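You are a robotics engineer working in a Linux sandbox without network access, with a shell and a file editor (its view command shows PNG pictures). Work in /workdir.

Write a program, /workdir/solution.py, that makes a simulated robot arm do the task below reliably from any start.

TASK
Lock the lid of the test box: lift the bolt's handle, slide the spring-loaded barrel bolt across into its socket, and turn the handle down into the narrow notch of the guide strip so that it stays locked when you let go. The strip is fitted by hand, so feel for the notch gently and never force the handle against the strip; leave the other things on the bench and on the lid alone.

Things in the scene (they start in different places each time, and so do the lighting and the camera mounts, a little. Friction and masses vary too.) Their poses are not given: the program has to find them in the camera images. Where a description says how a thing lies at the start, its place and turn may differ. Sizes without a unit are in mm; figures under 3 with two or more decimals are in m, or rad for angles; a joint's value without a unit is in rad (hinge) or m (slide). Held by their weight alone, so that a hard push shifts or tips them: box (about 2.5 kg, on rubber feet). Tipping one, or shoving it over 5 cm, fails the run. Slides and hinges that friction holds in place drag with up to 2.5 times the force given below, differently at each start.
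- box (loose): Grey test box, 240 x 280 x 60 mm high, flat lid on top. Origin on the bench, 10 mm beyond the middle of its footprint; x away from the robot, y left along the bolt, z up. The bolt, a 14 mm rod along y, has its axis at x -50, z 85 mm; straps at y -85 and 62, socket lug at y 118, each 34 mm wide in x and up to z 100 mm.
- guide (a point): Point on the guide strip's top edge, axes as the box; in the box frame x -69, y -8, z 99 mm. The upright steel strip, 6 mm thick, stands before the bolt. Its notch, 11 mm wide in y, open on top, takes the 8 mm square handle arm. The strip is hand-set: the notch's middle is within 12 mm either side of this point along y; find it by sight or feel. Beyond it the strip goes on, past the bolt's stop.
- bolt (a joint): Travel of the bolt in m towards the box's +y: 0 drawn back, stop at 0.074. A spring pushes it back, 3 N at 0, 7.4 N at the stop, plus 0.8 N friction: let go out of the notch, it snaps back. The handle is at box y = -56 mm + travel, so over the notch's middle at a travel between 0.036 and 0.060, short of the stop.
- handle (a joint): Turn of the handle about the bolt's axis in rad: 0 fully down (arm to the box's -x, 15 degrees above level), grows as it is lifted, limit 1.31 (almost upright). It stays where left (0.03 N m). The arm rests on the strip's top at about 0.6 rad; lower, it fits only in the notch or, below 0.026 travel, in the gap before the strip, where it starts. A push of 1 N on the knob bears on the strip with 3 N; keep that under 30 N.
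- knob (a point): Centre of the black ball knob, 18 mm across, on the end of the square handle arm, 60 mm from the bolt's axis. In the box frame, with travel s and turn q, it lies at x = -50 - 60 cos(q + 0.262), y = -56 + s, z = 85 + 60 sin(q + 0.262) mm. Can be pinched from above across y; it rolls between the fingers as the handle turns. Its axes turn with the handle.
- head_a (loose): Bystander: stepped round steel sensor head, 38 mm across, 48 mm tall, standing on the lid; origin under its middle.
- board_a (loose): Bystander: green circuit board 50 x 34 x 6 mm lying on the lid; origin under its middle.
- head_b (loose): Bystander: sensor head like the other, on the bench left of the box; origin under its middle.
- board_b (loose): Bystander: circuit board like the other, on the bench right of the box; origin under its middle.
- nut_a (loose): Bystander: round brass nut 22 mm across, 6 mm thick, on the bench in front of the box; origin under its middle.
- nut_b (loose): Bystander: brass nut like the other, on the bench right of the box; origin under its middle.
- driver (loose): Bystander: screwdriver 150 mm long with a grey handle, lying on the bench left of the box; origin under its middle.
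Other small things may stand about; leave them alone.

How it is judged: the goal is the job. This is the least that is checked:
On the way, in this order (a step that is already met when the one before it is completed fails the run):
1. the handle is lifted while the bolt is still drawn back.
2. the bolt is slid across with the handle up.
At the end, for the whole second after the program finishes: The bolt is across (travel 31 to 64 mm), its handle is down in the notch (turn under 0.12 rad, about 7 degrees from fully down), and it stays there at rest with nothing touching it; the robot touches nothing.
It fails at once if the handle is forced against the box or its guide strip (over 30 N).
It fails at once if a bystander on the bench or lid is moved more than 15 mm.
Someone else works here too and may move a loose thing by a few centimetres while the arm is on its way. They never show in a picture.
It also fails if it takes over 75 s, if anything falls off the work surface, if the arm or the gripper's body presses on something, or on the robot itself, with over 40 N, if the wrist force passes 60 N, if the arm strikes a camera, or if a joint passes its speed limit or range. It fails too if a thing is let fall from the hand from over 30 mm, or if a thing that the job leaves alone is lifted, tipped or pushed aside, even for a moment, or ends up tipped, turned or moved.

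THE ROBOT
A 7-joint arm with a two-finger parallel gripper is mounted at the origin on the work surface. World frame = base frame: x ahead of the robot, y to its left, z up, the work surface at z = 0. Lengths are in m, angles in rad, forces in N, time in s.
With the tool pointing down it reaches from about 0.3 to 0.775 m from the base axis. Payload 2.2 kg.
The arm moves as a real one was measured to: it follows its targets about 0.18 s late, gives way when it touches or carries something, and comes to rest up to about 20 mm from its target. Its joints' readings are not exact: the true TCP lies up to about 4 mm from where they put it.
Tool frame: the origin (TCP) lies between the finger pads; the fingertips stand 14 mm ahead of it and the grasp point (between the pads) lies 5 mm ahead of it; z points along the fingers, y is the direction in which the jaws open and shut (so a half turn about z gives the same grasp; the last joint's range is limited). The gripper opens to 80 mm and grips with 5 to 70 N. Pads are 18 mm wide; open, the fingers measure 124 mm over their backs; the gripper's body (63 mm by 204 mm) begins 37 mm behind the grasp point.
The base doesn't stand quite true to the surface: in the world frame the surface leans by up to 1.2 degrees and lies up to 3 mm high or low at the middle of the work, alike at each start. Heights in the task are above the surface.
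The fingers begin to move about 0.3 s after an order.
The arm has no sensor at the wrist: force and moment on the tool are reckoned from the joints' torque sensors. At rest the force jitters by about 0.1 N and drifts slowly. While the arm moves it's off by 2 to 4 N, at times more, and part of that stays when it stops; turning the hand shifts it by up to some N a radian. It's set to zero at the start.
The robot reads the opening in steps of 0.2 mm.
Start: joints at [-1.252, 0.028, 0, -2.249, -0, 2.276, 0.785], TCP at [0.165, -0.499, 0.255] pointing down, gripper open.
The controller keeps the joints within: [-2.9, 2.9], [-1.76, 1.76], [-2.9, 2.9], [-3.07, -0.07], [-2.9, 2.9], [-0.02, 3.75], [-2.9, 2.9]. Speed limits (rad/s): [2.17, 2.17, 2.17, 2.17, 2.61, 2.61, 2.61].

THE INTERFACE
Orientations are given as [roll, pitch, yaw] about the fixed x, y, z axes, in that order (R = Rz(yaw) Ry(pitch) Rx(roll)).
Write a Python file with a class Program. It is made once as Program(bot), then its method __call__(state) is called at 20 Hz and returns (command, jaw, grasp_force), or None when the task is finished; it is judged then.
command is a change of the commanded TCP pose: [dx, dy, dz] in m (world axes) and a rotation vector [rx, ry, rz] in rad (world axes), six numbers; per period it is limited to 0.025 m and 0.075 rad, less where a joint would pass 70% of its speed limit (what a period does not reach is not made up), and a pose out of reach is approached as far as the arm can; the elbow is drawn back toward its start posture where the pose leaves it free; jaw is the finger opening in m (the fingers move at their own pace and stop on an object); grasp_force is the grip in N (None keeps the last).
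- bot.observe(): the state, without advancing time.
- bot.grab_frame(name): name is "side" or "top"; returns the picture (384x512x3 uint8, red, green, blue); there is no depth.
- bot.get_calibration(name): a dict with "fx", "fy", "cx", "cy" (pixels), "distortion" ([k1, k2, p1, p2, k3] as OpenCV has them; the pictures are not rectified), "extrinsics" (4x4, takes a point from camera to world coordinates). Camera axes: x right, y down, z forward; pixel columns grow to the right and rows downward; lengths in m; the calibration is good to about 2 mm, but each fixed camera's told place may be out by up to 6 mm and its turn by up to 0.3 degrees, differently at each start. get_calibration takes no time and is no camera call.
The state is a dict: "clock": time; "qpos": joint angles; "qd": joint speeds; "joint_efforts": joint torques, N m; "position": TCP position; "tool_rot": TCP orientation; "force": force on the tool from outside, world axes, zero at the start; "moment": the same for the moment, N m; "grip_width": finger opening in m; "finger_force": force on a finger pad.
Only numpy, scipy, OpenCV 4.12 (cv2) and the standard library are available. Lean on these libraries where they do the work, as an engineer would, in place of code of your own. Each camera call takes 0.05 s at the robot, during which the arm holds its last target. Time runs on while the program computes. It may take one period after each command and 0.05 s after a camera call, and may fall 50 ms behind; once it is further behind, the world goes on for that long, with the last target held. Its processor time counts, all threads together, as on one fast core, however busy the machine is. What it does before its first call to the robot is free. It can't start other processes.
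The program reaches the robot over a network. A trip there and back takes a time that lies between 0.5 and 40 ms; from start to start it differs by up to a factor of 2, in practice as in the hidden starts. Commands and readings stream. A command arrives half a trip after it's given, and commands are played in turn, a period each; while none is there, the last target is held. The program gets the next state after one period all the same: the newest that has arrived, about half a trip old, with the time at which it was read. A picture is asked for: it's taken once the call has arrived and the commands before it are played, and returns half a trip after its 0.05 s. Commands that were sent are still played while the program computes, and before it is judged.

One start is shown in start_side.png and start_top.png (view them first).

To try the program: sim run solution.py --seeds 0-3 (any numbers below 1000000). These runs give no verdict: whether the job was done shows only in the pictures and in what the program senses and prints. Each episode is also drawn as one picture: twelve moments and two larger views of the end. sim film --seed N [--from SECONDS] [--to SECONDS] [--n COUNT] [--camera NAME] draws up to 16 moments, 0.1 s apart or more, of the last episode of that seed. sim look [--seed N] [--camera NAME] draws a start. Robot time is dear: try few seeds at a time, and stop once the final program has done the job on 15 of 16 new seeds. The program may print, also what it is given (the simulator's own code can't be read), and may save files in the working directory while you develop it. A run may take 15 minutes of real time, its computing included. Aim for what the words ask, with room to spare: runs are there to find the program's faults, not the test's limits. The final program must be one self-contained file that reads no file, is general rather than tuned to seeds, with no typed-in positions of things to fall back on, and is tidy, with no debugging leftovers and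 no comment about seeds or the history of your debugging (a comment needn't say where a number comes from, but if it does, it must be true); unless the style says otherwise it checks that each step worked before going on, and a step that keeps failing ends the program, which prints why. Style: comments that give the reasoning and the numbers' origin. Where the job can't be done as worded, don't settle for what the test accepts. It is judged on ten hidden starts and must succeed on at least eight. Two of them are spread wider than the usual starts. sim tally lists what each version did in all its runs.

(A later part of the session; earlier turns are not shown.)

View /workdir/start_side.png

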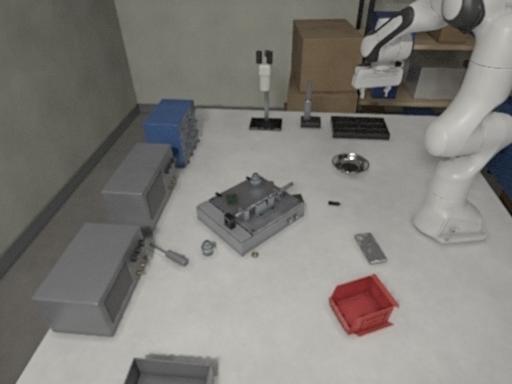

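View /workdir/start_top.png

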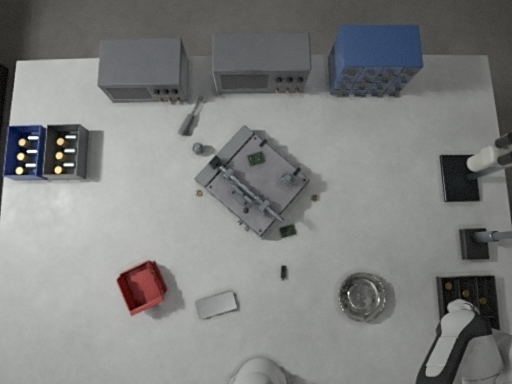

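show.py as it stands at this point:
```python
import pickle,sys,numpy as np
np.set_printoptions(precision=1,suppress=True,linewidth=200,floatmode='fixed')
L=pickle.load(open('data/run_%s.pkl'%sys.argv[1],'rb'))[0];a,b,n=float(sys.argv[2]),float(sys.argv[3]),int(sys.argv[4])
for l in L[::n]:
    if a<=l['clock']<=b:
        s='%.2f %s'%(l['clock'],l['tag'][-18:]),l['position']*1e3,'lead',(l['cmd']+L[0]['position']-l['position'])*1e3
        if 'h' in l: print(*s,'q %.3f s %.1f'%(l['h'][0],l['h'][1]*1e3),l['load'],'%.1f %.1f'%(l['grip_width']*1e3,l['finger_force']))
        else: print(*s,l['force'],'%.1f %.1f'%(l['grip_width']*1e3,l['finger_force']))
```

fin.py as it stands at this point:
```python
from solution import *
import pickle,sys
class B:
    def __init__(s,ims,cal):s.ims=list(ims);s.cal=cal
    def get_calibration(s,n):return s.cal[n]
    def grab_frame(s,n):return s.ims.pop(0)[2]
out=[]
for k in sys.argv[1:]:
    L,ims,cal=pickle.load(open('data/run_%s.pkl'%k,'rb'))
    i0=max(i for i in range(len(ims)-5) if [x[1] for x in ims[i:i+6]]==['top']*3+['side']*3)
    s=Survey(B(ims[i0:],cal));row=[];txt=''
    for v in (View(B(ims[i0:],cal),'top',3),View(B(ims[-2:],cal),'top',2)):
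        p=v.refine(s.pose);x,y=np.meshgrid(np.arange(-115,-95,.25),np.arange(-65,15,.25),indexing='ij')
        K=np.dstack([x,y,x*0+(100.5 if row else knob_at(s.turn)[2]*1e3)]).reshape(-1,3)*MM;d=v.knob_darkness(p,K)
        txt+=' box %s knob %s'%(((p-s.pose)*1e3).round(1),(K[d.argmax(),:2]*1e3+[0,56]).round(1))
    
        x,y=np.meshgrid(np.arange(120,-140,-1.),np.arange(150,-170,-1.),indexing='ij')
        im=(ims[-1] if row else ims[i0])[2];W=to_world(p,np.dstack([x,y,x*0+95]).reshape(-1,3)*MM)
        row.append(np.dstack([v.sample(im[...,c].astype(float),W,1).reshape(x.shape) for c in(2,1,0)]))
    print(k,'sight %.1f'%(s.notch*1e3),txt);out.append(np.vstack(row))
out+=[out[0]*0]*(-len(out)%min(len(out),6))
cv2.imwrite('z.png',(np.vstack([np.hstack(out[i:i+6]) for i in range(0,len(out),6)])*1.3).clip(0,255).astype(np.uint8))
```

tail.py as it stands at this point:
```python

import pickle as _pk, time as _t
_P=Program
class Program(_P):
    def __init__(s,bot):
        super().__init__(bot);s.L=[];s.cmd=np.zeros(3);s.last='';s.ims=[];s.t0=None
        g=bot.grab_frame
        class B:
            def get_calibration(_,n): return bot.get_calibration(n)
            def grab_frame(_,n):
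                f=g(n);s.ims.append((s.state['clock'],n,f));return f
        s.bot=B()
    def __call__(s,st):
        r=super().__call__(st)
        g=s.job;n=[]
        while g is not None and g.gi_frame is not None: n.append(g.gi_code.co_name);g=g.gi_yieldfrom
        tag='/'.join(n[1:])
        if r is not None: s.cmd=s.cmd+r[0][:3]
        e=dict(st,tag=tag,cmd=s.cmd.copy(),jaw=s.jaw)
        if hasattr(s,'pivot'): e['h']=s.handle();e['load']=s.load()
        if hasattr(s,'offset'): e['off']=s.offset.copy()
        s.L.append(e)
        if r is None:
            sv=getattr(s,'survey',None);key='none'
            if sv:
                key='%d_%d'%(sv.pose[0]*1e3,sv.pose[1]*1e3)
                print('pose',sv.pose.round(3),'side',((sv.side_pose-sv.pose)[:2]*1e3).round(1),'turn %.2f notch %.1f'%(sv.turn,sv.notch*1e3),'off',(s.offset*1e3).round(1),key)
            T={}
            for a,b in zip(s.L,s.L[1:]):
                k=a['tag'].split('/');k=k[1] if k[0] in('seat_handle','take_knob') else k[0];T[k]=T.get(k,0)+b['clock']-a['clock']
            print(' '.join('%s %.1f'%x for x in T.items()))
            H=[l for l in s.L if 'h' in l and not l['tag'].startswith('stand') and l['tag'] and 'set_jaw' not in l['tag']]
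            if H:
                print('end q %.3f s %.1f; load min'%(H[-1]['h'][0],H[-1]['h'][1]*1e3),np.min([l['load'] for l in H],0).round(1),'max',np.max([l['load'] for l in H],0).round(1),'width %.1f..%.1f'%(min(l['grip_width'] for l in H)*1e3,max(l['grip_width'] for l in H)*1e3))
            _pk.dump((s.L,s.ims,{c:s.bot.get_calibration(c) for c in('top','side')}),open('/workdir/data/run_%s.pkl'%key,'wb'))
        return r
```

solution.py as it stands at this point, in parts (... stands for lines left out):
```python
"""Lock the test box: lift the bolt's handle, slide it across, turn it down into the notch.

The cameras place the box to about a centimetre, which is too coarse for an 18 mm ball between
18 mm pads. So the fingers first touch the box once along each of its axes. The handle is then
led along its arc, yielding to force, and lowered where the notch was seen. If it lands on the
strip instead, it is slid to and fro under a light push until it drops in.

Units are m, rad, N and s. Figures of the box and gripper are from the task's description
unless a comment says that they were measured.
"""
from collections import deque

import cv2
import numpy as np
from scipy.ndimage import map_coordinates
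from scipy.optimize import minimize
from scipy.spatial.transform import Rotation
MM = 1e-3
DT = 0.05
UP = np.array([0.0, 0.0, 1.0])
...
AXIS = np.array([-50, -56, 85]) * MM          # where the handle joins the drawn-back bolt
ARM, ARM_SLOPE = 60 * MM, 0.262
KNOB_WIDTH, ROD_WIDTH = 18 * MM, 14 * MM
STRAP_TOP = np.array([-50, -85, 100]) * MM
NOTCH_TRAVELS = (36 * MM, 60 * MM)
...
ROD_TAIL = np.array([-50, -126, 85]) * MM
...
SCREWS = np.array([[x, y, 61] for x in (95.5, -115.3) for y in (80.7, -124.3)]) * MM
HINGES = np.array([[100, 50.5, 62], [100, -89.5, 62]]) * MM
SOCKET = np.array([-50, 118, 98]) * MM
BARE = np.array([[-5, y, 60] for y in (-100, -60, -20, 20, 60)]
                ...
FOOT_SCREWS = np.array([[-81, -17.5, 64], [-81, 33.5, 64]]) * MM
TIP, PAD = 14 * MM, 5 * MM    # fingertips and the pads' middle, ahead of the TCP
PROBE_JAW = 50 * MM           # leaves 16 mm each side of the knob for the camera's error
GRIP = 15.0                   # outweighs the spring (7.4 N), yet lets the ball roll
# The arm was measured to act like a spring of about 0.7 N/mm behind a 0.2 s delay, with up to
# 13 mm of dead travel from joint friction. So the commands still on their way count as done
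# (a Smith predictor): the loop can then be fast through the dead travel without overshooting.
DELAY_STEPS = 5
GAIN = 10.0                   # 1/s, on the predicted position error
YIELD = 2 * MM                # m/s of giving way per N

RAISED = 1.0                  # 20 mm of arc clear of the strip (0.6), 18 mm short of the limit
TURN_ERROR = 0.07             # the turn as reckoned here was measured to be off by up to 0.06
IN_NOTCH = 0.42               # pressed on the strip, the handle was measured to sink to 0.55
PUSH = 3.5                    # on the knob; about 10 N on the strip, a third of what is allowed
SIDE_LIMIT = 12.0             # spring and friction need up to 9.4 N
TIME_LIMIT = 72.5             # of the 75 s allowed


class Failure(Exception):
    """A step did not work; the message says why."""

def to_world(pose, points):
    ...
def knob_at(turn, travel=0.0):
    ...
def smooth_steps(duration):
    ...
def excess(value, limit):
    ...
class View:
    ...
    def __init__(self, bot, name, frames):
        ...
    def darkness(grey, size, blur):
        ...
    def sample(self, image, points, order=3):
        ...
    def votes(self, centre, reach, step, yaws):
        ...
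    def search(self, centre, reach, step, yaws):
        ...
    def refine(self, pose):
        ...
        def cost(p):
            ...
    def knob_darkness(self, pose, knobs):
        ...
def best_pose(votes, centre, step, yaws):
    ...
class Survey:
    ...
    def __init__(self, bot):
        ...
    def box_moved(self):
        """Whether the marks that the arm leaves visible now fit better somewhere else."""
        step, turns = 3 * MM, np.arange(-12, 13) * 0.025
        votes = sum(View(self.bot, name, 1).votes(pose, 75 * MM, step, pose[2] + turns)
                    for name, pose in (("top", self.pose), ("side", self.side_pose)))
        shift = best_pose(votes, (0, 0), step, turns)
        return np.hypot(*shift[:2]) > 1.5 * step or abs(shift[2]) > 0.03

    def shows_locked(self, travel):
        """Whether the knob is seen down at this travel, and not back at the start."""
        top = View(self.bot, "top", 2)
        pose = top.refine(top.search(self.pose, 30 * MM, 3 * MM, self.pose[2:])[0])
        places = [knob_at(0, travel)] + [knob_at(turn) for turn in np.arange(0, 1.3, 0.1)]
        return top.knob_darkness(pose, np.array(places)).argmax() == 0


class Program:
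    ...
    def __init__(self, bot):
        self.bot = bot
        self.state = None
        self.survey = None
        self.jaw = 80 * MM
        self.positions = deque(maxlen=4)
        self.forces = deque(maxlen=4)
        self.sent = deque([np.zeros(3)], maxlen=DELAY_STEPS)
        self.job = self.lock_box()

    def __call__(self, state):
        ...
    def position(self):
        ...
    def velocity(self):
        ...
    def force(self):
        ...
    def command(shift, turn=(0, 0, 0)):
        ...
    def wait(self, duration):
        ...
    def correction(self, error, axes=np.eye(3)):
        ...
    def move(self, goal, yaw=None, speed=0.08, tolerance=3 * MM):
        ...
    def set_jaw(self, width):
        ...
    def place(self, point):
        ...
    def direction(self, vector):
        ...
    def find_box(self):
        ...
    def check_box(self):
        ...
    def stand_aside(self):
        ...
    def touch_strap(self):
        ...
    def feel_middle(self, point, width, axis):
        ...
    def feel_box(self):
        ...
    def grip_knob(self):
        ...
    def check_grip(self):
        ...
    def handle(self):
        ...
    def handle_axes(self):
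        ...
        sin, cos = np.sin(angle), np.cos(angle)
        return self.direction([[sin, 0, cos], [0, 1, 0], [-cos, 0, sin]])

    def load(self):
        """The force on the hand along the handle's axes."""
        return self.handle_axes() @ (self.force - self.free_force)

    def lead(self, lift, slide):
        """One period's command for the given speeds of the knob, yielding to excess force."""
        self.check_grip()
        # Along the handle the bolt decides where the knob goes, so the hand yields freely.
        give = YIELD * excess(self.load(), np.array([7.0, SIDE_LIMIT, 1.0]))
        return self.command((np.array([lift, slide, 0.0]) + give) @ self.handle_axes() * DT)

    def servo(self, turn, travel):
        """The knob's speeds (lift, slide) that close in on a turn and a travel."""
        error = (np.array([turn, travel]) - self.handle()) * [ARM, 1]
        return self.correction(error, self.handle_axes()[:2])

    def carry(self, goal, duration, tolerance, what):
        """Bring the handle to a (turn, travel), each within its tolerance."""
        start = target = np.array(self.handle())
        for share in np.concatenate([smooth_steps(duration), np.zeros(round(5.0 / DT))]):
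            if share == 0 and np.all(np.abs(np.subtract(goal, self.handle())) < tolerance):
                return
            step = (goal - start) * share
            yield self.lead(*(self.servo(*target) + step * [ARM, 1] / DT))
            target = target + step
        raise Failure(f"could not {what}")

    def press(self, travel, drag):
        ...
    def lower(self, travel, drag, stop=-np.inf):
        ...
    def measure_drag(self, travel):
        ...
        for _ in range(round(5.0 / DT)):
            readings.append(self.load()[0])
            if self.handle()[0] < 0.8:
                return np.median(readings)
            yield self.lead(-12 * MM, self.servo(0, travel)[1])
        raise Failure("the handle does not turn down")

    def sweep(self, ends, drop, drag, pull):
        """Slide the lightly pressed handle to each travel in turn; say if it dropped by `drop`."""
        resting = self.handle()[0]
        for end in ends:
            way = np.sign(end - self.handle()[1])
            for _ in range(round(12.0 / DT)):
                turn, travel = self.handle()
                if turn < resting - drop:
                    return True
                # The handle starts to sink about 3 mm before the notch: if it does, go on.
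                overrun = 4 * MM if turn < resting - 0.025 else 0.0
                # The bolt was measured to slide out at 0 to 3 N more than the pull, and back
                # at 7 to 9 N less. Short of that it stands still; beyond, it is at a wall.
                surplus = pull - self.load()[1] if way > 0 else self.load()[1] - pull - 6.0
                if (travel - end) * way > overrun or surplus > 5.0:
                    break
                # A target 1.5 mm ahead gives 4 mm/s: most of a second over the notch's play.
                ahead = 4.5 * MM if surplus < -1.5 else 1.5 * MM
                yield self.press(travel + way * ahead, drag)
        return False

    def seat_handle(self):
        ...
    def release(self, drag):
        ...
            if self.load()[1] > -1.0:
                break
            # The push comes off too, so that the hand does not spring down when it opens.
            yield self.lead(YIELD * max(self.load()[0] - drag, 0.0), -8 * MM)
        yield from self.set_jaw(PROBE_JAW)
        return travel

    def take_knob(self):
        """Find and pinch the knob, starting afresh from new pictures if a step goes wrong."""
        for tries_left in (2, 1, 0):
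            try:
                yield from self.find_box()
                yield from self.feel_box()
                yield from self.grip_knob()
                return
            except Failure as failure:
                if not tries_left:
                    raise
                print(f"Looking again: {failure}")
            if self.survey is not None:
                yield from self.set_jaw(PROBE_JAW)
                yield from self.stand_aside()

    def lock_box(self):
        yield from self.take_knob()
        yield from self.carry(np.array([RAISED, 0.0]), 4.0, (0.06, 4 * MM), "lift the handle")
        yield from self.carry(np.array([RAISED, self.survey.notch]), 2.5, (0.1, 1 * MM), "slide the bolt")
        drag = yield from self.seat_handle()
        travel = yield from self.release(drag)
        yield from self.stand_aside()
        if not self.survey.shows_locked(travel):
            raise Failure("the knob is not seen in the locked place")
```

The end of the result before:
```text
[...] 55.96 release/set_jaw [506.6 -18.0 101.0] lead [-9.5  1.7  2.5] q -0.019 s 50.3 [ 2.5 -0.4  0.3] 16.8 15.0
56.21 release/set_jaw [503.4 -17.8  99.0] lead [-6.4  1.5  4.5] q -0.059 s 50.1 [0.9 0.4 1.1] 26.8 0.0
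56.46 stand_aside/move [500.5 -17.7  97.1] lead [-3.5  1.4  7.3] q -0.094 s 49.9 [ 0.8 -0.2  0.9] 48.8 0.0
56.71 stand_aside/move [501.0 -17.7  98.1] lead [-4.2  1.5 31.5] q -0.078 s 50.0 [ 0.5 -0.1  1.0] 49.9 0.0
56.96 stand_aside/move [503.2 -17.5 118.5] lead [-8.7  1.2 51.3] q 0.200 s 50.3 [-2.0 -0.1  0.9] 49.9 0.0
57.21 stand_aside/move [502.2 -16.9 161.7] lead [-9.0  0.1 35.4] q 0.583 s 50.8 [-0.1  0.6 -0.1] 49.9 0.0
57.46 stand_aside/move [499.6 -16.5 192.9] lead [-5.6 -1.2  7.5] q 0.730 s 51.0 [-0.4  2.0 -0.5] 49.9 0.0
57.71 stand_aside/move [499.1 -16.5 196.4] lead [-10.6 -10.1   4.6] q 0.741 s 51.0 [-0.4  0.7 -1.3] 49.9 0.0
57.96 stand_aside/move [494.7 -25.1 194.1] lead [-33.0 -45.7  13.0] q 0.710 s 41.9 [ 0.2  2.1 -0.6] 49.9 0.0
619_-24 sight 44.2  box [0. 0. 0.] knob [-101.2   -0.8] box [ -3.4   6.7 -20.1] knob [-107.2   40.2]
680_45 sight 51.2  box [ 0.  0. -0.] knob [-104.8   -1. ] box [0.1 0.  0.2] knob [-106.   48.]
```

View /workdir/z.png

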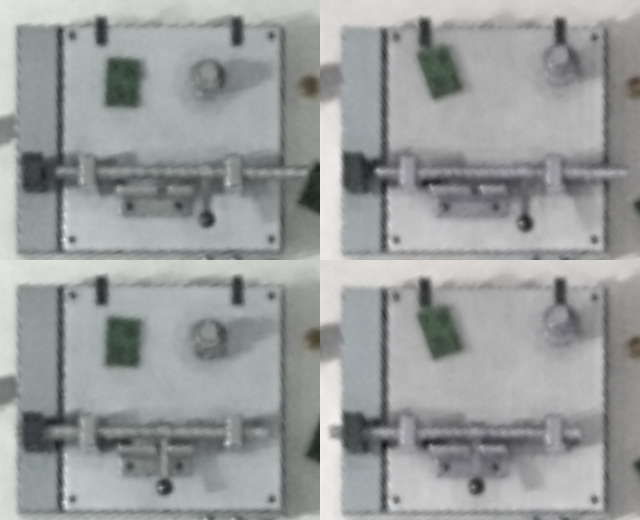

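```bash
cd /workdir; python3 - <<'E'
s=open('solution.py').read()
def rep(a,b):
    global s
    assert s.count(a)==1,a
    s=s.replace(a,b)
a=s.index('    def sweep(');b=s.index('    def take_knob(')
s=s[:a]+'''    def sweep(self, end, drop, drag):
        """Slide the lightly pressed handle to a travel; stop and say so if it drops by `drop`."""
        resting, travel = self.handle()
        way = np.sign(end - travel)
        for _ in range(round(14.0 / DT)):
            turn, travel = self.handle()
            if turn < resting - drop:
                return True
            # The bolt was measured to slide back at a load 5 to 9 N below the pull that slides
            # it out. Between the two it stands still; well beyond either it is at a wall.
            eased = self.load()[1] - self.pull
            surplus = -eased if way > 0 else eased - 6.0
            if (travel - end) * way > 0 or surplus > (2.0 if way > 0 else 5.0):
                break
            # A target 1.5 mm ahead gives 4 mm/s: most of a second over the notch's play.
            ahead = 4.5 * MM if surplus < -1.5 else 1.5 * MM
            yield self.press(travel + way * ahead, drag)
        return False

    def slide_to(self, travel, duration):
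        """Slide the bolt out with the handle up, leaning on it to hold the box in its place."""
        yield from self.carry((RAISED, travel), duration, (0.12, 1 * MM), "slide the bolt", LEAN)
        self.pull = self.load()[1]

    def enter_notch(self):
        """Lower the handle where the notch was seen, else feel for it; return drag and travel.

        Dragging the handle outward over the strip would pull the box along. So it is lifted
        past the notch and eased back, which the spring helps, until it drops in.
        """
        notch = self.survey.notch
        drag = yield from self.measure_drag(notch)
        yield from self.lower(notch, drag, stop=IN_NOTCH)
        if self.handle()[0] < IN_NOTCH:
            return drag, self.handle()[1]
        for landing in (notch + 7 * MM, NOTCH_TRAVELS[1] + 8 * MM):
            yield from self.carry((RAISED, self.handle()[1]), 1.2, (0.2, 4 * MM), "lift the handle")
            yield from self.slide_to(landing, 1.0)
            drag = yield from self.measure_drag(landing)
            yield from self.lower(landing, drag, stop=IN_NOTCH)
            if self.handle()[0] < IN_NOTCH:
                return drag, self.handle()[1]
            # On the strip's top it sinks by under 0.08 rad, so twice that is the notch.
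            if (yield from self.sweep(NOTCH_TRAVELS[0] - 3 * MM, 0.16, drag)):
                return drag, self.handle()[1] + 1 * MM    # off the wall that has caught it
        raise Failure("found no notch in the strip")

    def seat_handle(self, drag, travel):
        """Turn the handle down through the notch to its stop."""
        for _ in range(3):
            yield from self.lower(travel, drag)
            if self.handle()[0] < TURN_ERROR:
                return
            # Either it is rubbing on a wall, and a wiggle frees it, or it is down after all.
            freed = ((yield from self.sweep(travel + 1.5 * MM, 0.04, drag))
                     or (yield from self.sweep(travel - 1.5 * MM, 0.04, drag)))
            turn, travel = self.handle()
            if not freed and turn < 2 * TURN_ERROR:
                return
        raise Failure("the handle sticks before it is fully down")

    def release(self, drag):
        """Hand the spring's load over to the notch's wall, then let go."""
        seated = self.handle()[1]
        for _ in range(round(4.0 / DT)):
            if self.handle()[1] < seated - 7 * MM:    # twice the play in the notch
                raise Failure("the notch does not hold the bolt")
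            if self.load()[1] > -1.0:
                break
            # The push comes off too, so that the hand does not spring down when it opens.
            yield self.lead(YIELD * max(self.load()[0] - drag, 0.0), -8 * MM)
        yield from self.set_jaw(PROBE_JAW)

'''+s[b:]
a=s.index('        yield from self.carry(np.array([RAISED, 0.0])')
s=s[:a]+'''        yield from self.carry((RAISED, 0.0), 4.0, (0.06, 4 * MM), "lift the handle")
        yield from self.slide_to(self.survey.notch, 3.0)
        drag, travel = yield from self.enter_notch()
        yield from self.seat_handle(drag, travel)
        yield from self.release(drag)
        yield from self.stand_aside()
        if not self.survey.shows_locked():
            raise Failure("the knob is not seen in the locked place")
'''
rep("def shows_locked(self, travel):","def shows_locked(self):")
rep("seen down at this travel, and","seen down in the notch, and")
rep("[knob_at(0, travel)]","[knob_at(0, self.notch - 1.5 * MM)]")
rep("def lead(self, lift, slide):","def lead(self, lift, slide, lean=0.0):")
rep("excess(self.load(), np.array","excess(self.load() - [0, 0, lean], np.array")
rep("def carry(self, goal, duration, tolerance, what):","def carry(self, goal, duration, tolerance, what, lean=0.0):")
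rep("self.lead(*(self.servo(*target) + step * [ARM, 1] / DT))","self.lead(*(self.servo(*target) + step * [ARM, 1] / DT), lean)")
rep("RAISED = 1.0                  # 20 mm of arc clear of the strip (0.6), 18 mm short of the limit","RAISED = 1.05                 # well clear of both the strip (0.6) and the limit (1.31)")
rep("SIDE_LIMIT = 12.0 ","LEAN = 7.0                    # down along the raised handle: the box may slide at 10 N without it\nSIDE_LIMIT = 12.0 ")
rep("it is slid to and fro under a light push until it drops in.","it is slid along the top under a light push until it drops in.")
rep('''        self.survey = None
''','''        self.survey = None
        self.offset = None        # where touch puts the box, from where it was seen; box axes
        self.free_force = None    # the force reading just before the knob is pinched
        self.pivot = None         # the centre of the TCP's arc, with the bolt drawn back
        self.pull = None          # the load at which the bolt slides out
''')
open('solution.py','w').write(s)
t=open('tail.py').read().replace("hasattr(s,'pivot')","s.pivot is not None").replace("hasattr(s,'offset')","s.offset is not None").replace("'seat_handle',","'seat_handle','enter_notch',");open('tail.py','w').write(t)
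E
(cat solution.py tail.py inj.py; echo INJ=-5) > dev.py; sim run dev.py --seeds 7;python3 show.py 619_-24 30 65 6; python3 fin.py 619_-24
```

```text
seed 7: ran (54.98 s, 0.31 s of it while the program computed)
  peaks (forces smoothed over 0.04 s; joint_speed as a share of its limit): {'wrist_N': 10.25, 'joint_speed': 0.48}
  printed:
    true sight 44.2
    The bolt is locked.
    pose [ 0.62  -0.025 -0.106] side [1.5 4.5] turn 0.27 notch 39.2 off [-0.5  0.9 -4.6] 620_-24
    find_box 5.5 feel_box 13.5 grip_knob 6.8 carry 5.2 slide_to 4.4 measure_drag 5.2 lower 7.5 release 2.4 stand_aside 3.0
    end q 0.008 s 42.5; load min [-3.2 -6.9 -9.1] max [7.  0.3 6.7] width 16.8..16.8
seed 7 drawn, picture: /workdir/pics/film_25_7.png
1 run
30.21 p_knob/feel_middle [512.4 -68.8 115.3] lead [ 7.6 -0.0 -0.1] [-2.3  0.5  0.2] 22.5 0.0
30.51 nob/grip_knob/move [512.4 -68.8 115.3] lead [ 7.6 -0.1 -0.1] [-2.4 -0.0  0.2] 18.6 0.5
30.81 nob/grip_knob/move [512.4 -69.3 115.3] lead [ 7.6  0.6 -0.1] [-2.6  0.8 -0.1] 16.8 15.0
31.11 nob/grip_knob/wait [512.5 -68.4 115.3] lead [ 7.5 -0.3 -0.1] [-2.3  0.9 -0.4] 24.5 0.0
31.41 nob/grip_knob/wait [512.5 -68.5 115.3] lead [ 7.5 -0.2 -0.0] [-2.2  0.9 -0.2] 24.5 0.0
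31.71 nob/grip_knob/wait [512.5 -68.5 115.3] lead [ 7.5 -0.3 -0.0] [-2.3  0.0 -0.3] 19.1 0.7
32.01 nob/grip_knob/wait [512.4 -69.2 115.3] lead [ 7.5  0.5 -0.0] [-2.7  0.9 -0.3] 16.8 15.0
32.31 carry [512.4 -69.2 115.3] lead [ 7.5  0.5 -0.0] q 0.260 s -0.1 [-0.2  0.1  0.5] 16.8 15.0
32.61 carry [512.4 -69.2 115.3] lead [8.0 0.5 0.8] q 0.260 s -0.1 [-0.2  0.1  0.5] 16.8 15.0
32.91 carry [512.5 -69.3 115.3] lead [9.4 0.3 3.3] q 0.261 s -0.1 [-0.6  0.0  0.8] 16.8 15.0
33.21 carry [512.6 -69.3 115.4] lead [11.9  0.1  8.1] q 0.264 s -0.1 [-1.7  0.1  1.8] 16.8 15.0
33.51 carry [513.2 -69.4 116.2] lead [14.0 -0.1 15.4] q 0.280 s -0.2 [-1.9  0.1  5.3] 16.8 15.0
33.81 carry [517.1 -69.9 122.0] lead [12.0  0.4 16.4] q 0.397 s -0.3 [-3.7 -0.7  3.8] 16.8 15.0
34.11 carry [522.1 -70.5 127.4] lead [ 9.1  1.0 14.6] q 0.522 s -0.3 [-3.3 -1.3  1.7] 16.8 15.0
34.41 carry [525.4 -70.9 130.5] lead [ 9.0  1.3 14.7] q 0.598 s -0.4 [-3.7 -1.3  0.8] 16.8 15.0
34.71 carry [529.2 -71.3 133.9] lead [ 8.9  1.6 13.6] q 0.683 s -0.4 [-3.6 -1.4 -3.4] 16.8 15.0
35.01 carry [532.2 -71.6 136.1] lead [11.2  1.8 12.1] q 0.746 s -0.4 [-4.5 -2.0 -5.0] 16.8 15.0
35.31 carry [535.9 -72.1 138.5] lead [12.3  2.1 10.2] q 0.819 s -0.5 [-4.4 -3.1 -3.7] 16.8 15.0
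35.61 carry [539.6 -72.5 140.4] lead [12.2  2.6  8.9] q 0.888 s -0.5 [-4.0 -3.4 -2.2] 16.8 15.0
35.91 carry [542.6 -72.9 141.8] lead [11.7  3.1  8.1] q 0.943 s -0.5 [-4.4 -3.6 -1.6] 16.8 15.0
36.21 carry [544.7 -73.1 142.6] lead [10.9  3.7  7.2] q 0.980 s -0.6 [-4.3 -3.6 -1.6] 16.8 15.0
36.51 carry [545.6 -73.2 142.9] lead [9.7 5.2 6.6] q 0.996 s -0.6 [-4.3 -3.6 -1.1] 16.8 15.0
36.81 carry [545.6 -73.1 142.9] lead [ 9.9 10.6  6.5] q 0.996 s -0.4 [-4.3 -4.7 -1.0] 16.8 15.0
37.11 carry [546.0 -69.7 142.9] lead [10.2 16.7  6.4] q 0.997 s 3.0 [-3.8 -6.2 -0.3] 16.8 15.0
37.41 carry [546.9 -62.4 142.9] lead [10.2 20.1  6.3] q 0.999 s 10.3 [-2.1 -7.3  0.4] 16.8 15.0
37.71 carry [548.0 -52.9 142.9] lead [10.0 20.8  6.2] q 1.000 s 19.9 [-2.1 -6.9 -0.6] 16.8 15.0
38.01 carry [548.9 -44.2 143.0] lead [10.2 21.5  5.3] q 1.000 s 28.7 [-1.5 -6.9 -3.1] 16.8 15.0
38.31 carry [549.8 -36.1 143.0] lead [10.3 21.4  4.7] q 1.001 s 36.7 [-1.8 -6.6 -1.4] 16.8 15.0
38.61 carry [550.5 -29.7 143.0] lead [10.0 20.0  4.6] q 1.002 s 43.3 [-2.2 -7.4 -0.7] 16.8 15.0
38.91 carry [551.0 -25.7 143.0] lead [ 9.7 17.9  4.6] q 1.002 s 47.2 [-1.0 -7.2 -0.1] 16.8 15.0
39.21 andle/measure_drag [551.1 -24.5 143.0] lead [ 7.8 17.4  4.0] q 1.002 s 48.5 [-0.8 -6.9 -0.5] 16.8 15.0
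39.51 andle/measure_drag [551.1 -23.8 143.0] lead [ 4.4 17.2  3.0] q 1.001 s 49.2 [-0.3 -7.1 -0.6] 16.8 15.0
39.81 andle/measure_drag [551.1 -23.5 142.9] lead [ 1.0 17.0  1.9] q 1.001 s 49.5 [ 0.2 -7.2 -0.3] 16.8 15.0
40.11 andle/measure_drag [551.1 -23.3 142.9] lead [-2.4 16.9  0.9] q 0.999 s 49.6 [ 0.4 -7.1  0.2] 16.8 15.0
40.41 andle/measure_drag [550.7 -23.2 142.6] lead [-5.7 16.6  0.8] q 0.992 s 49.8 [ 0.7 -6.9  3.9] 16.8 15.0
40.71 andle/measure_drag [548.6 -22.9 141.8] lead [-7.7 16.3  2.3] q 0.954 s 49.8 [ 1.5 -6.4  3.7] 16.8 15.0
41.01 andle/measure_drag [544.9 -22.5 140.2] lead [-7.7 15.8  3.2] q 0.887 s 49.8 [ 2.5 -6.1  1.4] 16.8 15.0
41.31 andle/measure_drag [542.3 -22.2 138.8] lead [-8.3 15.4  3.0] q 0.837 s 49.8 [ 3.1 -6.5  0.9] 16.8 15.0
41.61 seat_handle/lower [539.7 -21.9 137.4] lead [-8.9 14.9  2.9] q 0.788 s 49.8 [ 3.0 -5.9  1.3] 16.8 15.0
41.91 seat_handle/lower [537.1 -21.6 135.7] lead [-9.2 14.3  2.9] q 0.735 s 49.9 [ 2.9 -5.6  0.4] 16.8 15.0
42.21 seat_handle/lower [534.3 -21.3 133.7] lead [-9.3 13.7  2.9] q 0.677 s 49.9 [ 2.4 -5.8 -0.4] 16.8 15.0
42.51 seat_handle/lower [532.7 -21.1 132.4] lead [-10.6  13.2   2.0] q 0.643 s 49.9 [ 2.6 -6.1 -0.2] 16.8 15.0
42.81 seat_handle/lower [531.9 -21.0 131.8] lead [-12.2  12.7   0.7] q 0.626 s 49.9 [ 3.5 -5.8 -0.3] 16.8 15.0
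43.11 seat_handle/lower [531.3 -20.9 131.3] lead [-13.6  12.2  -0.4] q 0.614 s 49.9 [ 4.1 -5.7 -0.3] 16.8 15.0
43.41 seat_handle/lower [530.8 -20.9 131.0] lead [-14.6  11.8  -1.3] q 0.604 s 49.9 [ 4.6 -5.1 -0.1] 16.8 15.0
43.71 seat_handle/lower [530.5 -20.9 130.7] lead [-15.7  11.4  -2.1] q 0.597 s 49.9 [ 4.7 -4.7 -0.3] 16.8 15.0
44.01 seat_handle/lower [530.2 -20.9 130.4] lead [-16.5  10.9  -2.8] q 0.590 s 49.8 [ 5.2 -4.5 -0.4] 16.8 15.0
44.31 seat_handle/sweep [530.0 -20.9 130.3] lead [-16.6  14.8  -3.2] q 0.586 s 49.8 [ 5.8 -4.1 -0.4] 16.8 15.0
44.61 seat_handle/sweep [529.9 -20.7 130.2] lead [-16.7  15.4  -3.4] q 0.584 s 50.0 [ 6.2 -6.1 -0.3] 16.8 15.0
44.91 seat_handle/sweep [529.9 -20.6 130.2] lead [-16.8  16.3  -3.6] q 0.583 s 50.1 [ 6.2 -6.7 -0.4] 16.8 15.0
45.21 seat_handle/sweep [529.9 -20.5 130.1] lead [-16.9  17.4  -3.8] q 0.582 s 50.2 [ 6.1 -7.4 -0.4] 16.8 15.0
45.51 seat_handle/sweep [529.8 -20.4 130.1] lead [-17.0  18.6  -4.0] q 0.581 s 50.3 [ 6.3 -7.8 -0.4] 16.8 15.0
45.81 seat_handle/sweep [529.8 -20.3 130.1] lead [-17.0  19.9  -4.1] q 0.581 s 50.4 [ 6.4 -8.4 -0.5] 16.8 15.0
46.11 seat_handle/sweep [529.8 -20.2 130.1] lead [-17.0  21.1  -4.2] q 0.580 s 50.4 [ 6.4 -9.0 -0.4] 16.8 15.0
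46.41 seat_handle/sweep [529.8 -20.0 130.0] lead [-17.0  22.3  -4.3] q 0.580 s 50.7 [ 6.1 -9.6 -0.7] 16.8 15.0
46.71 seat_handle/sweep [529.3 -18.6 130.0] lead [-16.8  22.2  -4.7] q 0.572 s 52.0 [ 5.7 -9.7 -0.1] 16.8 15.0
47.01 seat_handle/sweep [528.6 -16.7 130.0] lead [-16.8  21.6  -5.4] q 0.561 s 53.8 [  5.2 -10.0  -0.3] 16.8 15.0
47.31 seat_handle/sweep [528.3 -16.0 129.9] lead [-17.1  22.3  -6.1] q 0.555 s 54.5 [  5.6 -10.3   0.1] 16.8 15.0
47.61 seat_handle/sweep [527.7 -14.9 129.7] lead [-16.8  22.5  -6.3] q 0.543 s 55.5 [  5.9 -10.5   0.0] 16.8 15.0
47.91 seat_handle/sweep [527.3 -13.9 129.7] lead [-16.7  22.8  -6.6] q 0.538 s 56.5 [  6.0 -10.4  -0.1] 16.8 15.0
48.21 seat_handle/sweep [527.0 -12.9 129.6] lead [-16.6  23.2  -7.0] q 0.533 s 57.4 [  5.8 -10.3   0.5] 16.8 15.0
48.51 seat_handle/sweep [526.6 -11.9 129.6] lead [-17.0  19.4  -7.4] q 0.527 s 58.4 [  6.0 -10.4   0.3] 16.8 15.0
48.81 seat_handle/sweep [526.5 -11.8 129.5] lead [-17.5  16.2  -7.6] q 0.524 s 58.4 [ 6.4 -8.3  0.3] 16.8 15.0
49.11 seat_handle/sweep [526.4 -12.0 129.5] lead [-17.8  12.8  -7.6] q 0.523 s 58.2 [ 6.5 -6.6  0.2] 16.8 15.0
49.41 seat_handle/sweep [526.3 -12.2 129.5] lead [-18.2   9.3  -7.6] q 0.523 s 58.0 [ 6.6 -4.9 -0.1] 16.8 15.0
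49.71 seat_handle/sweep [526.3 -12.4 129.5] lead [-18.5   5.5  -7.5] q 0.522 s 57.8 [ 6.7 -3.2 -0.2] 16.8 15.0
50.01 seat_handle/sweep [526.0 -13.7 129.2] lead [-18.2   5.1  -7.2] q 0.517 s 56.6 [ 6.6 -2.4 -0.2] 16.8 15.0
50.31 seat_handle/sweep [524.8 -15.4 128.4] lead [-17.6   2.3  -6.5] q 0.496 s 54.7 [ 6.6 -2.5 -0.4] 16.8 15.0
50.61 seat_handle/lower [516.6 -19.5 121.0] lead [-9.1  8.4 -2.7] q 0.330 s 49.8 [ 2.1 -1.9 -5.7] 16.8 15.0
50.91 seat_handle/lower [515.6 -19.3 119.6] lead [-8.1 10.1 -5.4] q 0.302 s 49.9 [ 2.6 -1.8 -3.5] 16.8 15.0
51.21 seat_handle/lower [513.4 -19.0 116.4] lead [-6.8 11.5 -5.3] q 0.241 s 50.0 [ 3.4 -2.4 -1.8] 16.8 15.0
51.51 seat_handle/lower [511.8 -18.7 113.7] lead [-6.0 12.8 -5.2] q 0.193 s 50.1 [ 3.4 -3.4 -1.5] 16.8 15.0
51.81 seat_handle/lower [510.6 -18.4 111.3] lead [-5.5 13.9 -5.2] q 0.152 s 50.2 [ 4.1 -3.5 -1.2] 16.8 15.0
52.11 seat_handle/lower [509.6 -18.2 109.1] lead [-5.1 15.0 -5.1] q 0.114 s 50.4 [ 4.0 -4.7 -1.1] 16.8 15.0
52.41 seat_handle/lower [508.7 -18.0 107.1] lead [-4.9 16.0 -5.3] q 0.080 s 50.5 [ 4.0 -5.5 -0.5] 16.8 15.0
52.71 seat_handle/lower [507.9 -17.8 104.9] lead [-4.7 17.0 -5.5] q 0.044 s 50.6 [ 3.6 -6.2 -0.6] 16.8 15.0
53.01 seat_handle/lower [507.1 -17.5 102.6] lead [-4.7 17.7 -6.2] q 0.006 s 50.8 [ 2.8 -6.4 -0.9] 16.8 15.0
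53.31 seat_handle/lower [506.7 -16.7 101.0] lead [-5.0 17.3 -7.2] q -0.020 s 51.5 [ 4.9 -6.1  1.2] 16.8 15.0
53.61 release [506.7 -16.4 100.9] lead [-5.8 16.7 -6.9] q -0.022 s 51.8 [ 6.8 -6.1  2.9] 16.8 15.0
53.91 release [506.7 -16.4 100.8] lead [-6.7 14.3 -3.9] q -0.022 s 51.8 [ 7.5 -6.1  3.4] 16.8 15.0
54.21 release [506.7 -16.4 100.9] lead [-7.7 12.0 -0.8] q -0.021 s 51.8 [ 7.2 -6.1  3.3] 16.8 15.0
54.51 release [506.7 -16.4 100.9] lead [-8.5  9.7  1.1] q -0.020 s 51.8 [ 5.4 -6.0  2.2] 16.8 15.0
54.81 release [506.7 -16.5 101.0] lead [-8.9  7.5  2.1] q -0.019 s 51.7 [ 4.2 -5.0  1.5] 16.8 15.0
55.11 release [506.6 -17.6 101.0] lead [-9.1  6.1  2.5] q -0.019 s 50.6 [ 3.2 -4.2  0.9] 16.8 15.0
55.41 release [506.6 -17.8 101.0] lead [-9.3  4.0  2.5] q -0.019 s 50.4 [ 2.6 -2.4  0.4] 16.8 15.0
55.71 release [506.6 -17.9 101.0] lead [-9.5  1.7  2.5] q -0.019 s 50.3 [ 2.6 -1.2  0.3] 16.8 15.0
56.01 release/set_jaw [506.6 -18.0 101.0] lead [-9.5  1.7  2.5] q -0.019 s 50.3 [ 2.5 -0.4  0.3] 16.8 15.0
56.31 release/set_jaw [501.2 -17.7  97.6] lead [-4.2  1.5  5.9] q -0.086 s 50.0 [0.2 0.2 1.4] 36.8 0.0
56.61 stand_aside/move [500.5 -17.7  97.1] lead [-3.5  1.4 19.4] q -0.094 s 49.9 [ 0.9 -0.1  0.8] 49.9 0.0
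56.91 stand_aside/move [503.1 -17.6 112.0] lead [-8.3  1.4 49.6] q 0.118 s 50.2 [-2.1 -0.0  1.2] 49.9 0.0
57.21 stand_aside/move [502.2 -16.9 161.7] lead [-9.0  0.1 35.4] q 0.583 s 50.8 [-0.1  0.6 -0.1] 49.9 0.0
57.51 stand_aside/move [499.5 -16.5 195.3] lead [-5.3 -1.4  5.8] q 0.739 s 51.0 [-0.3  1.4 -0.9] 49.9 0.0
57.81 stand_aside/move [498.7 -16.9 196.0] lead [-18.6 -24.5   6.8] q 0.737 s 50.5 [-0.1  1.2 -1.2] 49.9 0.0
58.11 stand_aside/move [483.9 -50.1 194.9] lead [-47.1 -57.2  16.7] q 0.664 s 15.9 [-0.4  2.1 -0.5] 49.9 0.0
58.41 stand_aside/move [ 438.2 -128.4  205.1] lead [-55.4 -59.6  13.2] q 0.524 s -66.8 [0.3 1.8 0.0] 49.9 0.0
58.71 stand_aside/move [ 380.4 -211.0  213.6] lead [-41.7 -52.0   8.8] q 0.389 s -155.0 [ 0.0  0.5 -0.6] 49.9 0.0
59.01 stand_aside/move [ 334.2 -276.3  215.7] lead [-13.5 -27.5  10.3] q 0.299 s -224.9 [-0.4  1.9  1.7] 49.9 0.0
59.31 stand_aside/move [ 318.8 -303.1  222.1] lead [  0.0 -12.7   2.4] q 0.294 s -253.1 [1.3 0.3 1.7] 49.9 0.0
619_-24 sight 44.2  box [0. 0. 0.] knob [-101.2   -0.8] box [ -3.4   6.7 -20.1] knob [-107.2   40.2]
```

```bash
cd /workdir; rm data/run_619_-24.pkl; python3 show.py 620_-24 29.5 51 7; python3 fin.py 620_-24
```

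```text
29.66 carry [547.3 -73.3 143.6] lead [11.3  4.0  5.5] q 1.027 s -0.6 [-2.3 -1.0 -1.7] 16.8 15.0
30.01 slide_to/carry [548.5 -73.4 144.0] lead [10.7  4.8  1.5] q 1.048 s -0.6 [-2.9 -1.3 -0.9] 16.8 15.0
30.36 slide_to/carry [548.8 -73.4 143.9] lead [11.2  8.9 -2.1] q 1.053 s -0.5 [-3.2 -1.9  2.1] 16.8 15.0
30.71 slide_to/carry [549.2 -71.1 143.9] lead [11.3 14.2 -4.2] q 1.056 s 1.8 [-3.0 -3.0  3.8] 16.8 15.0
31.06 slide_to/carry [549.9 -65.3 143.9] lead [11.0 17.0 -5.5] q 1.057 s 7.6 [-2.3 -4.2  4.5] 16.8 15.0
31.41 slide_to/carry [550.8 -57.8 143.9] lead [10.6 17.8 -6.5] q 1.058 s 15.1 [-1.5 -5.2  5.3] 16.8 15.0
31.76 slide_to/carry [551.5 -50.8 143.9] lead [10.2 18.5 -7.2] q 1.058 s 22.2 [-0.6 -5.8  5.3] 16.8 15.0
32.11 slide_to/carry [552.2 -44.4 143.9] lead [ 9.7 18.7 -7.5] q 1.058 s 28.7 [-0.6 -6.3  6.3] 16.8 15.0
32.46 slide_to/carry [552.8 -39.1 143.9] lead [ 9.2 18.1 -7.6] q 1.058 s 34.0 [-0.5 -5.8  6.5] 16.8 15.0
32.81 slide_to/carry [553.1 -35.6 143.9] lead [ 8.6 16.7 -7.8] q 1.058 s 37.5 [ 0.0 -5.9  6.4] 16.8 15.0
33.16 notch/measure_drag [553.2 -34.3 143.9] lead [ 4.9 16.3 -6.1] q 1.058 s 38.8 [ 0.4 -6.1  5.8] 16.8 15.0
33.51 notch/measure_drag [553.3 -33.7 143.9] lead [-0.1 16.2 -3.9] q 1.057 s 39.4 [ 1.0 -6.0  5.8] 16.8 15.0
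33.86 notch/measure_drag [553.3 -33.5 143.9] lead [-5.0 16.1 -1.8] q 1.057 s 39.6 [ 1.0 -6.2  5.5] 16.8 15.0
34.21 notch/measure_drag [551.6 -33.3 143.4] lead [-8.2 16.0  0.8] q 1.028 s 39.6 [ 1.7 -5.7  5.5] 16.8 15.0
34.56 notch/measure_drag [547.0 -32.8 141.7] lead [-8.1 15.6  2.8] q 0.946 s 39.6 [ 3.2 -4.9  1.9] 16.8 15.0
34.91 notch/measure_drag [543.6 -32.4 140.2] lead [-8.7 15.2  2.8] q 0.885 s 39.6 [ 3.0 -5.1  0.9] 16.8 15.0
35.26 notch/measure_drag [540.5 -32.1 138.5] lead [-9.4 14.7  2.6] q 0.826 s 39.7 [ 3.4 -5.9 -0.1] 16.8 15.0
35.61 enter_notch/lower [536.9 -31.6 136.3] lead [-9.0 14.1  3.0] q 0.755 s 39.7 [ 3.7 -6.0 -0.1] 16.8 15.0
35.96 enter_notch/lower [533.9 -31.3 134.2] lead [-9.0 13.5  3.1] q 0.694 s 39.8 [ 3.4 -5.8 -0.6] 16.8 15.0
36.31 enter_notch/lower [531.7 -31.0 132.4] lead [-9.6 13.0  2.8] q 0.646 s 39.8 [ 4.0 -5.4 -0.9] 16.8 15.0
36.66 enter_notch/lower [530.7 -30.9 131.6] lead [-10.7  12.5   1.9] q 0.624 s 39.8 [ 4.5 -5.0 -1.0] 16.8 15.0
37.01 enter_notch/lower [530.0 -30.8 131.1] lead [-11.7  12.0   1.0] q 0.610 s 39.8 [ 5.0 -4.8 -0.9] 16.8 15.0
37.36 enter_notch/lower [529.5 -30.8 130.7] lead [-12.3  11.6   0.3] q 0.599 s 39.7 [ 5.8 -4.7 -1.5] 16.8 15.0
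37.71 enter_notch/lower [529.2 -30.8 130.4] lead [-12.6  11.1  -0.2] q 0.593 s 39.7 [ 6.0 -4.3 -1.4] 16.8 15.0
38.06 enter_notch/carry [529.2 -30.8 130.4] lead [-7.8 10.7  3.5] q 0.592 s 39.7 [ 5.8 -4.2 -1.9] 16.8 15.0
38.41 enter_notch/carry [529.5 -30.8 130.7] lead [ 5.5  9.3 13.4] q 0.600 s 39.7 [ 3.7 -4.1 -3.5] 16.8 15.0
38.76 enter_notch/carry [536.1 -31.7 136.2] lead [15.6  8.5 16.8] q 0.743 s 39.6 [-1.2 -4.4 -9.1] 16.8 15.0
39.11 tch/slide_to/carry [545.7 -32.9 141.6] lead [ 8.3 10.3  5.1] q 0.926 s 39.3 [-1.3 -3.8 -5.7] 16.8 15.0
39.46 tch/slide_to/carry [546.2 -33.0 141.7] lead [12.8 13.9  0.7] q 0.935 s 39.4 [-1.3 -4.1  0.0] 16.8 15.0
39.81 tch/slide_to/carry [549.8 -32.3 142.9] lead [14.9 18.6 -1.5] q 0.996 s 40.4 [-1.7 -5.8  3.5] 16.8 15.0
40.16 tch/slide_to/carry [554.3 -28.2 144.0] lead [10.4 16.0 -3.4] q 1.064 s 45.0 [-1.9 -6.5  5.3] 16.8 15.0
40.51 notch/measure_drag [554.4 -27.4 144.0] lead [ 5.6 16.3 -1.7] q 1.065 s 45.7 [-0.9 -6.5  4.9] 16.8 15.0
40.86 notch/measure_drag [554.4 -26.9 144.0] lead [ 1.0 16.1 -0.3] q 1.064 s 46.3 [-0.1 -6.7  4.2] 16.8 15.0
41.21 notch/measure_drag [554.4 -26.7 144.0] lead [-3.6 16.2  0.8] q 1.064 s 46.5 [ 0.2 -6.9  4.0] 16.8 15.0
41.56 notch/measure_drag [554.1 -26.7 143.9] lead [-8.0 16.4  2.1] q 1.059 s 46.5 [ 1.2 -6.8  4.5] 16.8 15.0
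41.91 notch/measure_drag [550.2 -26.2 142.6] lead [-8.5 16.1  3.6] q 0.991 s 46.5 [ 2.9 -6.1  1.6] 16.8 15.0
42.26 notch/measure_drag [546.3 -25.8 140.9] lead [-8.5 15.8  3.8] q 0.919 s 46.5 [ 3.4 -6.3 -0.6] 16.8 15.0
42.61 notch/measure_drag [543.1 -25.5 139.4] lead [-9.2 15.6  3.6] q 0.861 s 46.5 [ 3.1 -6.5 -0.8] 16.8 15.0
42.96 enter_notch/lower [539.9 -25.1 137.5] lead [-9.6 15.2  3.5] q 0.798 s 46.6 [ 2.9 -6.8 -1.4] 16.8 15.0
43.31 enter_notch/lower [536.4 -24.7 135.2] lead [-9.6 14.8  3.5] q 0.728 s 46.6 [ 2.5 -5.8 -0.9] 16.8 15.0
43.66 enter_notch/lower [533.2 -24.3 132.9] lead [-9.9 14.3  3.4] q 0.661 s 46.6 [ 1.4 -5.4 -1.2] 16.8 15.0
44.01 enter_notch/lower [531.7 -24.1 131.7] lead [-11.4  14.0   1.5] q 0.630 s 46.7 [ 2.4 -4.9 -1.8] 16.8 15.0
44.36 enter_notch/lower [530.6 -23.9 130.7] lead [-12.8  13.6  -0.0] q 0.604 s 46.7 [ 4.1 -4.5 -1.5] 16.8 15.0
44.71 enter_notch/lower [529.9 -23.9 130.1] lead [-13.4  13.1  -0.9] q 0.589 s 46.7 [ 5.0 -4.3 -1.4] 16.8 15.0
45.06 enter_notch/lower [529.5 -23.8 129.7] lead [-14.0  12.7  -1.8] q 0.579 s 46.7 [ 5.2 -4.1 -1.4] 16.8 15.0
45.41 enter_notch/lower [523.7 -24.6 124.9] lead [-8.5 14.6 -1.8] q 0.456 s 45.3 [ 1.3 -4.9 -7.2] 16.8 15.0
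45.76 seat_handle/lower [521.8 -24.4 122.4] lead [-6.2 14.6 -5.0] q 0.403 s 45.3 [ 1.7 -4.8 -5.5] 16.8 15.0
46.11 seat_handle/lower [519.1 -24.1 118.7] lead [-4.4 14.5 -5.9] q 0.326 s 45.4 [ 1.8 -5.2 -2.9] 16.8 15.0
46.46 seat_handle/lower [516.8 -23.8 114.9] lead [-3.4 14.3 -6.2] q 0.252 s 45.4 [ 1.0 -5.2 -2.1] 16.8 15.0
46.81 seat_handle/lower [514.8 -23.5 111.0] lead [-2.6 14.1 -6.4] q 0.180 s 45.5 [ 0.8 -5.4 -2.0] 16.8 15.0
47.16 seat_handle/lower [513.2 -23.3 106.9] lead [-2.2 13.8 -6.4] q 0.107 s 45.5 [ 0.4 -5.0 -1.3] 16.8 15.0
47.51 seat_handle/lower [511.8 -23.1 102.9] lead [-2.1 13.5 -6.4] q 0.036 s 45.6 [ 1.3 -4.8 -1.3] 16.8 15.0
47.86 seat_handle/lower [511.4 -23.0 101.3] lead [-2.6 13.3 -8.3] q 0.009 s 45.6 [ 4.2 -4.4  0.9] 16.8 15.0
48.21 release [511.3 -23.0 101.1] lead [-3.4 12.0 -7.8] q 0.005 s 45.6 [ 6.7 -4.1  2.9] 16.8 15.0
48.56 release [511.3 -23.0 101.1] lead [-4.5  9.3 -4.8] q 0.006 s 45.6 [ 7.0 -4.1  3.2] 16.8 15.0
48.91 release [511.3 -23.8 101.2] lead [-5.3  7.4 -2.4] q 0.007 s 44.8 [ 5.8 -3.9  2.3] 16.8 15.0
49.26 release [511.1 -25.7 101.3] lead [-5.5  6.5 -1.3] q 0.008 s 42.9 [ 3.9 -3.2  1.2] 16.8 15.0
49.61 release [511.0 -26.1 101.3] lead [-5.7  4.1 -1.0] q 0.008 s 42.5 [ 3.5 -1.7  0.7] 16.8 15.0
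49.96 release/set_jaw [511.0 -26.2 101.3] lead [-5.7  3.0 -0.8] q 0.008 s 42.4 [ 3.4 -0.3  0.5] 16.8 15.0
50.31 release/set_jaw [507.7 -25.7  99.1] lead [-2.4  2.6  1.4] q -0.040 s 42.5 [-0.7  1.1 -2.2] 31.8 0.0
50.66 stand_aside/move [506.4 -25.7  98.2] lead [-1.1  2.5 16.5] q -0.057 s 42.4 [ 0.5  0.9 -2.4] 49.9 0.0
620_-24 sight 44.2  box [0. 0. 0.] knob [-101.2   -0.5] box [-0.2  0.3 -1.9] knob [-107.8   41. ]
```

```bash
cd /workdir; sed -i 's/self.handle()\[1\]), 1.2, (0.2/self.handle()[1]), 1.8, (0.2/' solution.py; rm data/run_*; (cat solution.py tail.py inj.py; echo INJ=5) > dev.py; sim run dev.py --seeds 5 | grep -v drawn; cat solution.py tail.py > dev.py; sim run dev.py --seeds 20-24| grep -v drawn; python3 fin.py $(ls data | sed -n 's/run_\(.*\).pkl/\1/p')
```

View /workdir/z.png

```text
seed 5: ran (60.86 s, 0.85 s of it while the program computed)
  peaks (forces smoothed over 0.04 s; joint_speed as a share of its limit): {'wrist_N': 7.14, 'joint_speed': 0.48}
  printed:
    true sight 37.2
    Looking again: the box has been moved
    true sight 37.4
    Looking again: the box has been moved
    true sight 37.2
    Stopped: the box has been moved
    pose [0.609 0.031 0.032] side [1.5 4.5] turn 0.11 notch 42.2 off [ 2.9  0.  -4.1] 608_30
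    find_box 14.2 feel_box 40.0 stand_aside 5.1
1 run
seed 20: ran (62.4 s, 0.97 s of it while the program computed)
  peaks (forces smoothed over 0.04 s; joint_speed as a share of its limit): {'wrist_N': 8.29, 'joint_speed': 0.45}
  printed:
    Looking again: the box has been moved
    Looking again: the box has been moved
    Stopped: the box has been moved
    pose [ 0.673 -0.091  0.085] side [6. 3.] turn 0.03 notch 46.6 off [ 0.1  0.  -5. ] 673_-91
    find_box 14.5 feel_box 41.0 stand_aside 5.3
seed 21: ran (49.16 s, 0.39 s of it while the program computed)
  peaks (forces smoothed over 0.04 s; joint_speed as a share of its limit): {'wrist_N': 13.17, 'joint_speed': 0.49}
  printed:
    The bolt is locked.
    pose [ 0.598 -0.049 -0.297] side [-9.   4.5] turn 0.32 notch 52.4 off [-2.2 -6.7 -4.4] 598_-49
    find_box 5.4 feel_box 13.2 grip_knob 6.3 carry 4.0 slide_to 3.2 measure_drag 2.1 lower 7.5 release 2.9 stand_aside 3.0
    end q 0.028 s 49.7; load min [ -4.9 -10.8  -6.4] max [ 6.  -1.   7.5] width 16.8..16.8
seed 22: ran (45.83 s, 0.38 s of it while the program computed)
  peaks (forces smoothed over 0.04 s; joint_speed as a share of its limit): {'wrist_N': 13.18, 'joint_speed': 0.48}
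  printed:
    The bolt is locked.
    pose [ 0.569 -0.183 -0.321] side [1.5 7.5] turn 0.34 notch 48.2 off [ 2.   2.5 -4.5] 568_-183
    find_box 5.4 feel_box 13.8 grip_knob 7.1 carry 4.0 slide_to 3.2 measure_drag 1.4 lower 4.3 release 2.3 stand_aside 2.9
    end q 0.043 s 46.3; load min [ -3.9 -10.5  -6. ] max [ 7.8  1.6 10.5] width 16.8..16.8
seed 23: ran (46.74 s, 0.43 s of it while the program computed)
  peaks (forces smoothed over 0.04 s; joint_speed as a share of its limit): {'wrist_N': 10.74, 'joint_speed': 0.49}
  printed:
    The bolt is locked.
    pose [ 0.58   0.028 -0.065] side [1.5 1.5] turn 0.26 notch 52.6 off [ 1.   2.2 -4.3] 579_27
    find_box 5.8 feel_box 13.3 grip_knob 6.9 carry 4.0 slide_to 3.2 measure_drag 2.1 lower 4.6 release 2.5 stand_aside 2.9
    end q 0.010 s 50.7; load min [-4.1 -9.9 -7.4] max [6.4 0.6 7. ] width 16.8..16.8
seed 24: ran (45.98 s, 0.23 s of it while the program computed)
  peaks (forces smoothed over 0.04 s; joint_speed as a share of its limit): {'wrist_N': 10.19, 'joint_speed': 0.47}
  printed:
    Stopped: the handle sticks before it is fully down
    pose [ 0.666 -0.095 -0.3  ] side [  7.5 -15. ] turn 0.17 notch 50.2 off [ 8.5 -7.  -4.8] 665_-95
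    find_box 5.3 feel_box 12.3 grip_knob 6.1 carry 4.0 slide_to 3.2 measure_drag 2.4 lower 7.3 sweep 4.1
    end q 0.103 s 50.3; load min [ -4.5 -11.2  -3.9] max [ 2.8 -0.3  6.8] width 16.8..16.8
5 run
568_-183 sight 48.2  box [-0.  0. -0.] knob [-99.    0.8] box [ 0.  -0.  -0.1] knob [-105.5   45.5]
579_27 sight 52.6  box [-0.  -0.   0.1] knob [-101.2    0. ] box [ 0.  -0.  -0.3] knob [-107.8   50.2]
598_-49 sight 52.4  box [-0.  0. -0.] knob [-100.5   -1.2] box [-0.  -0.   0.2] knob [-107.   49.]
608_30 sight 37.2  box [0. 0. 0.] knob [-105.8   -1. ] box [-1.1 -5.7 34.7] knob [-95.2  70.8]
665_-95 sight 50.2  box [-0.  -0.  -0.1] knob [-102.5    0. ] box [ 0.3  0.7 -9.1] knob [-98.   70.8]
673_-91 sight 46.6  box [ 0. -0.  0.] knob [-107.5   -0.2] box [ 0.7 -0.4  1.9] knob [-95.2  -9. ]
```

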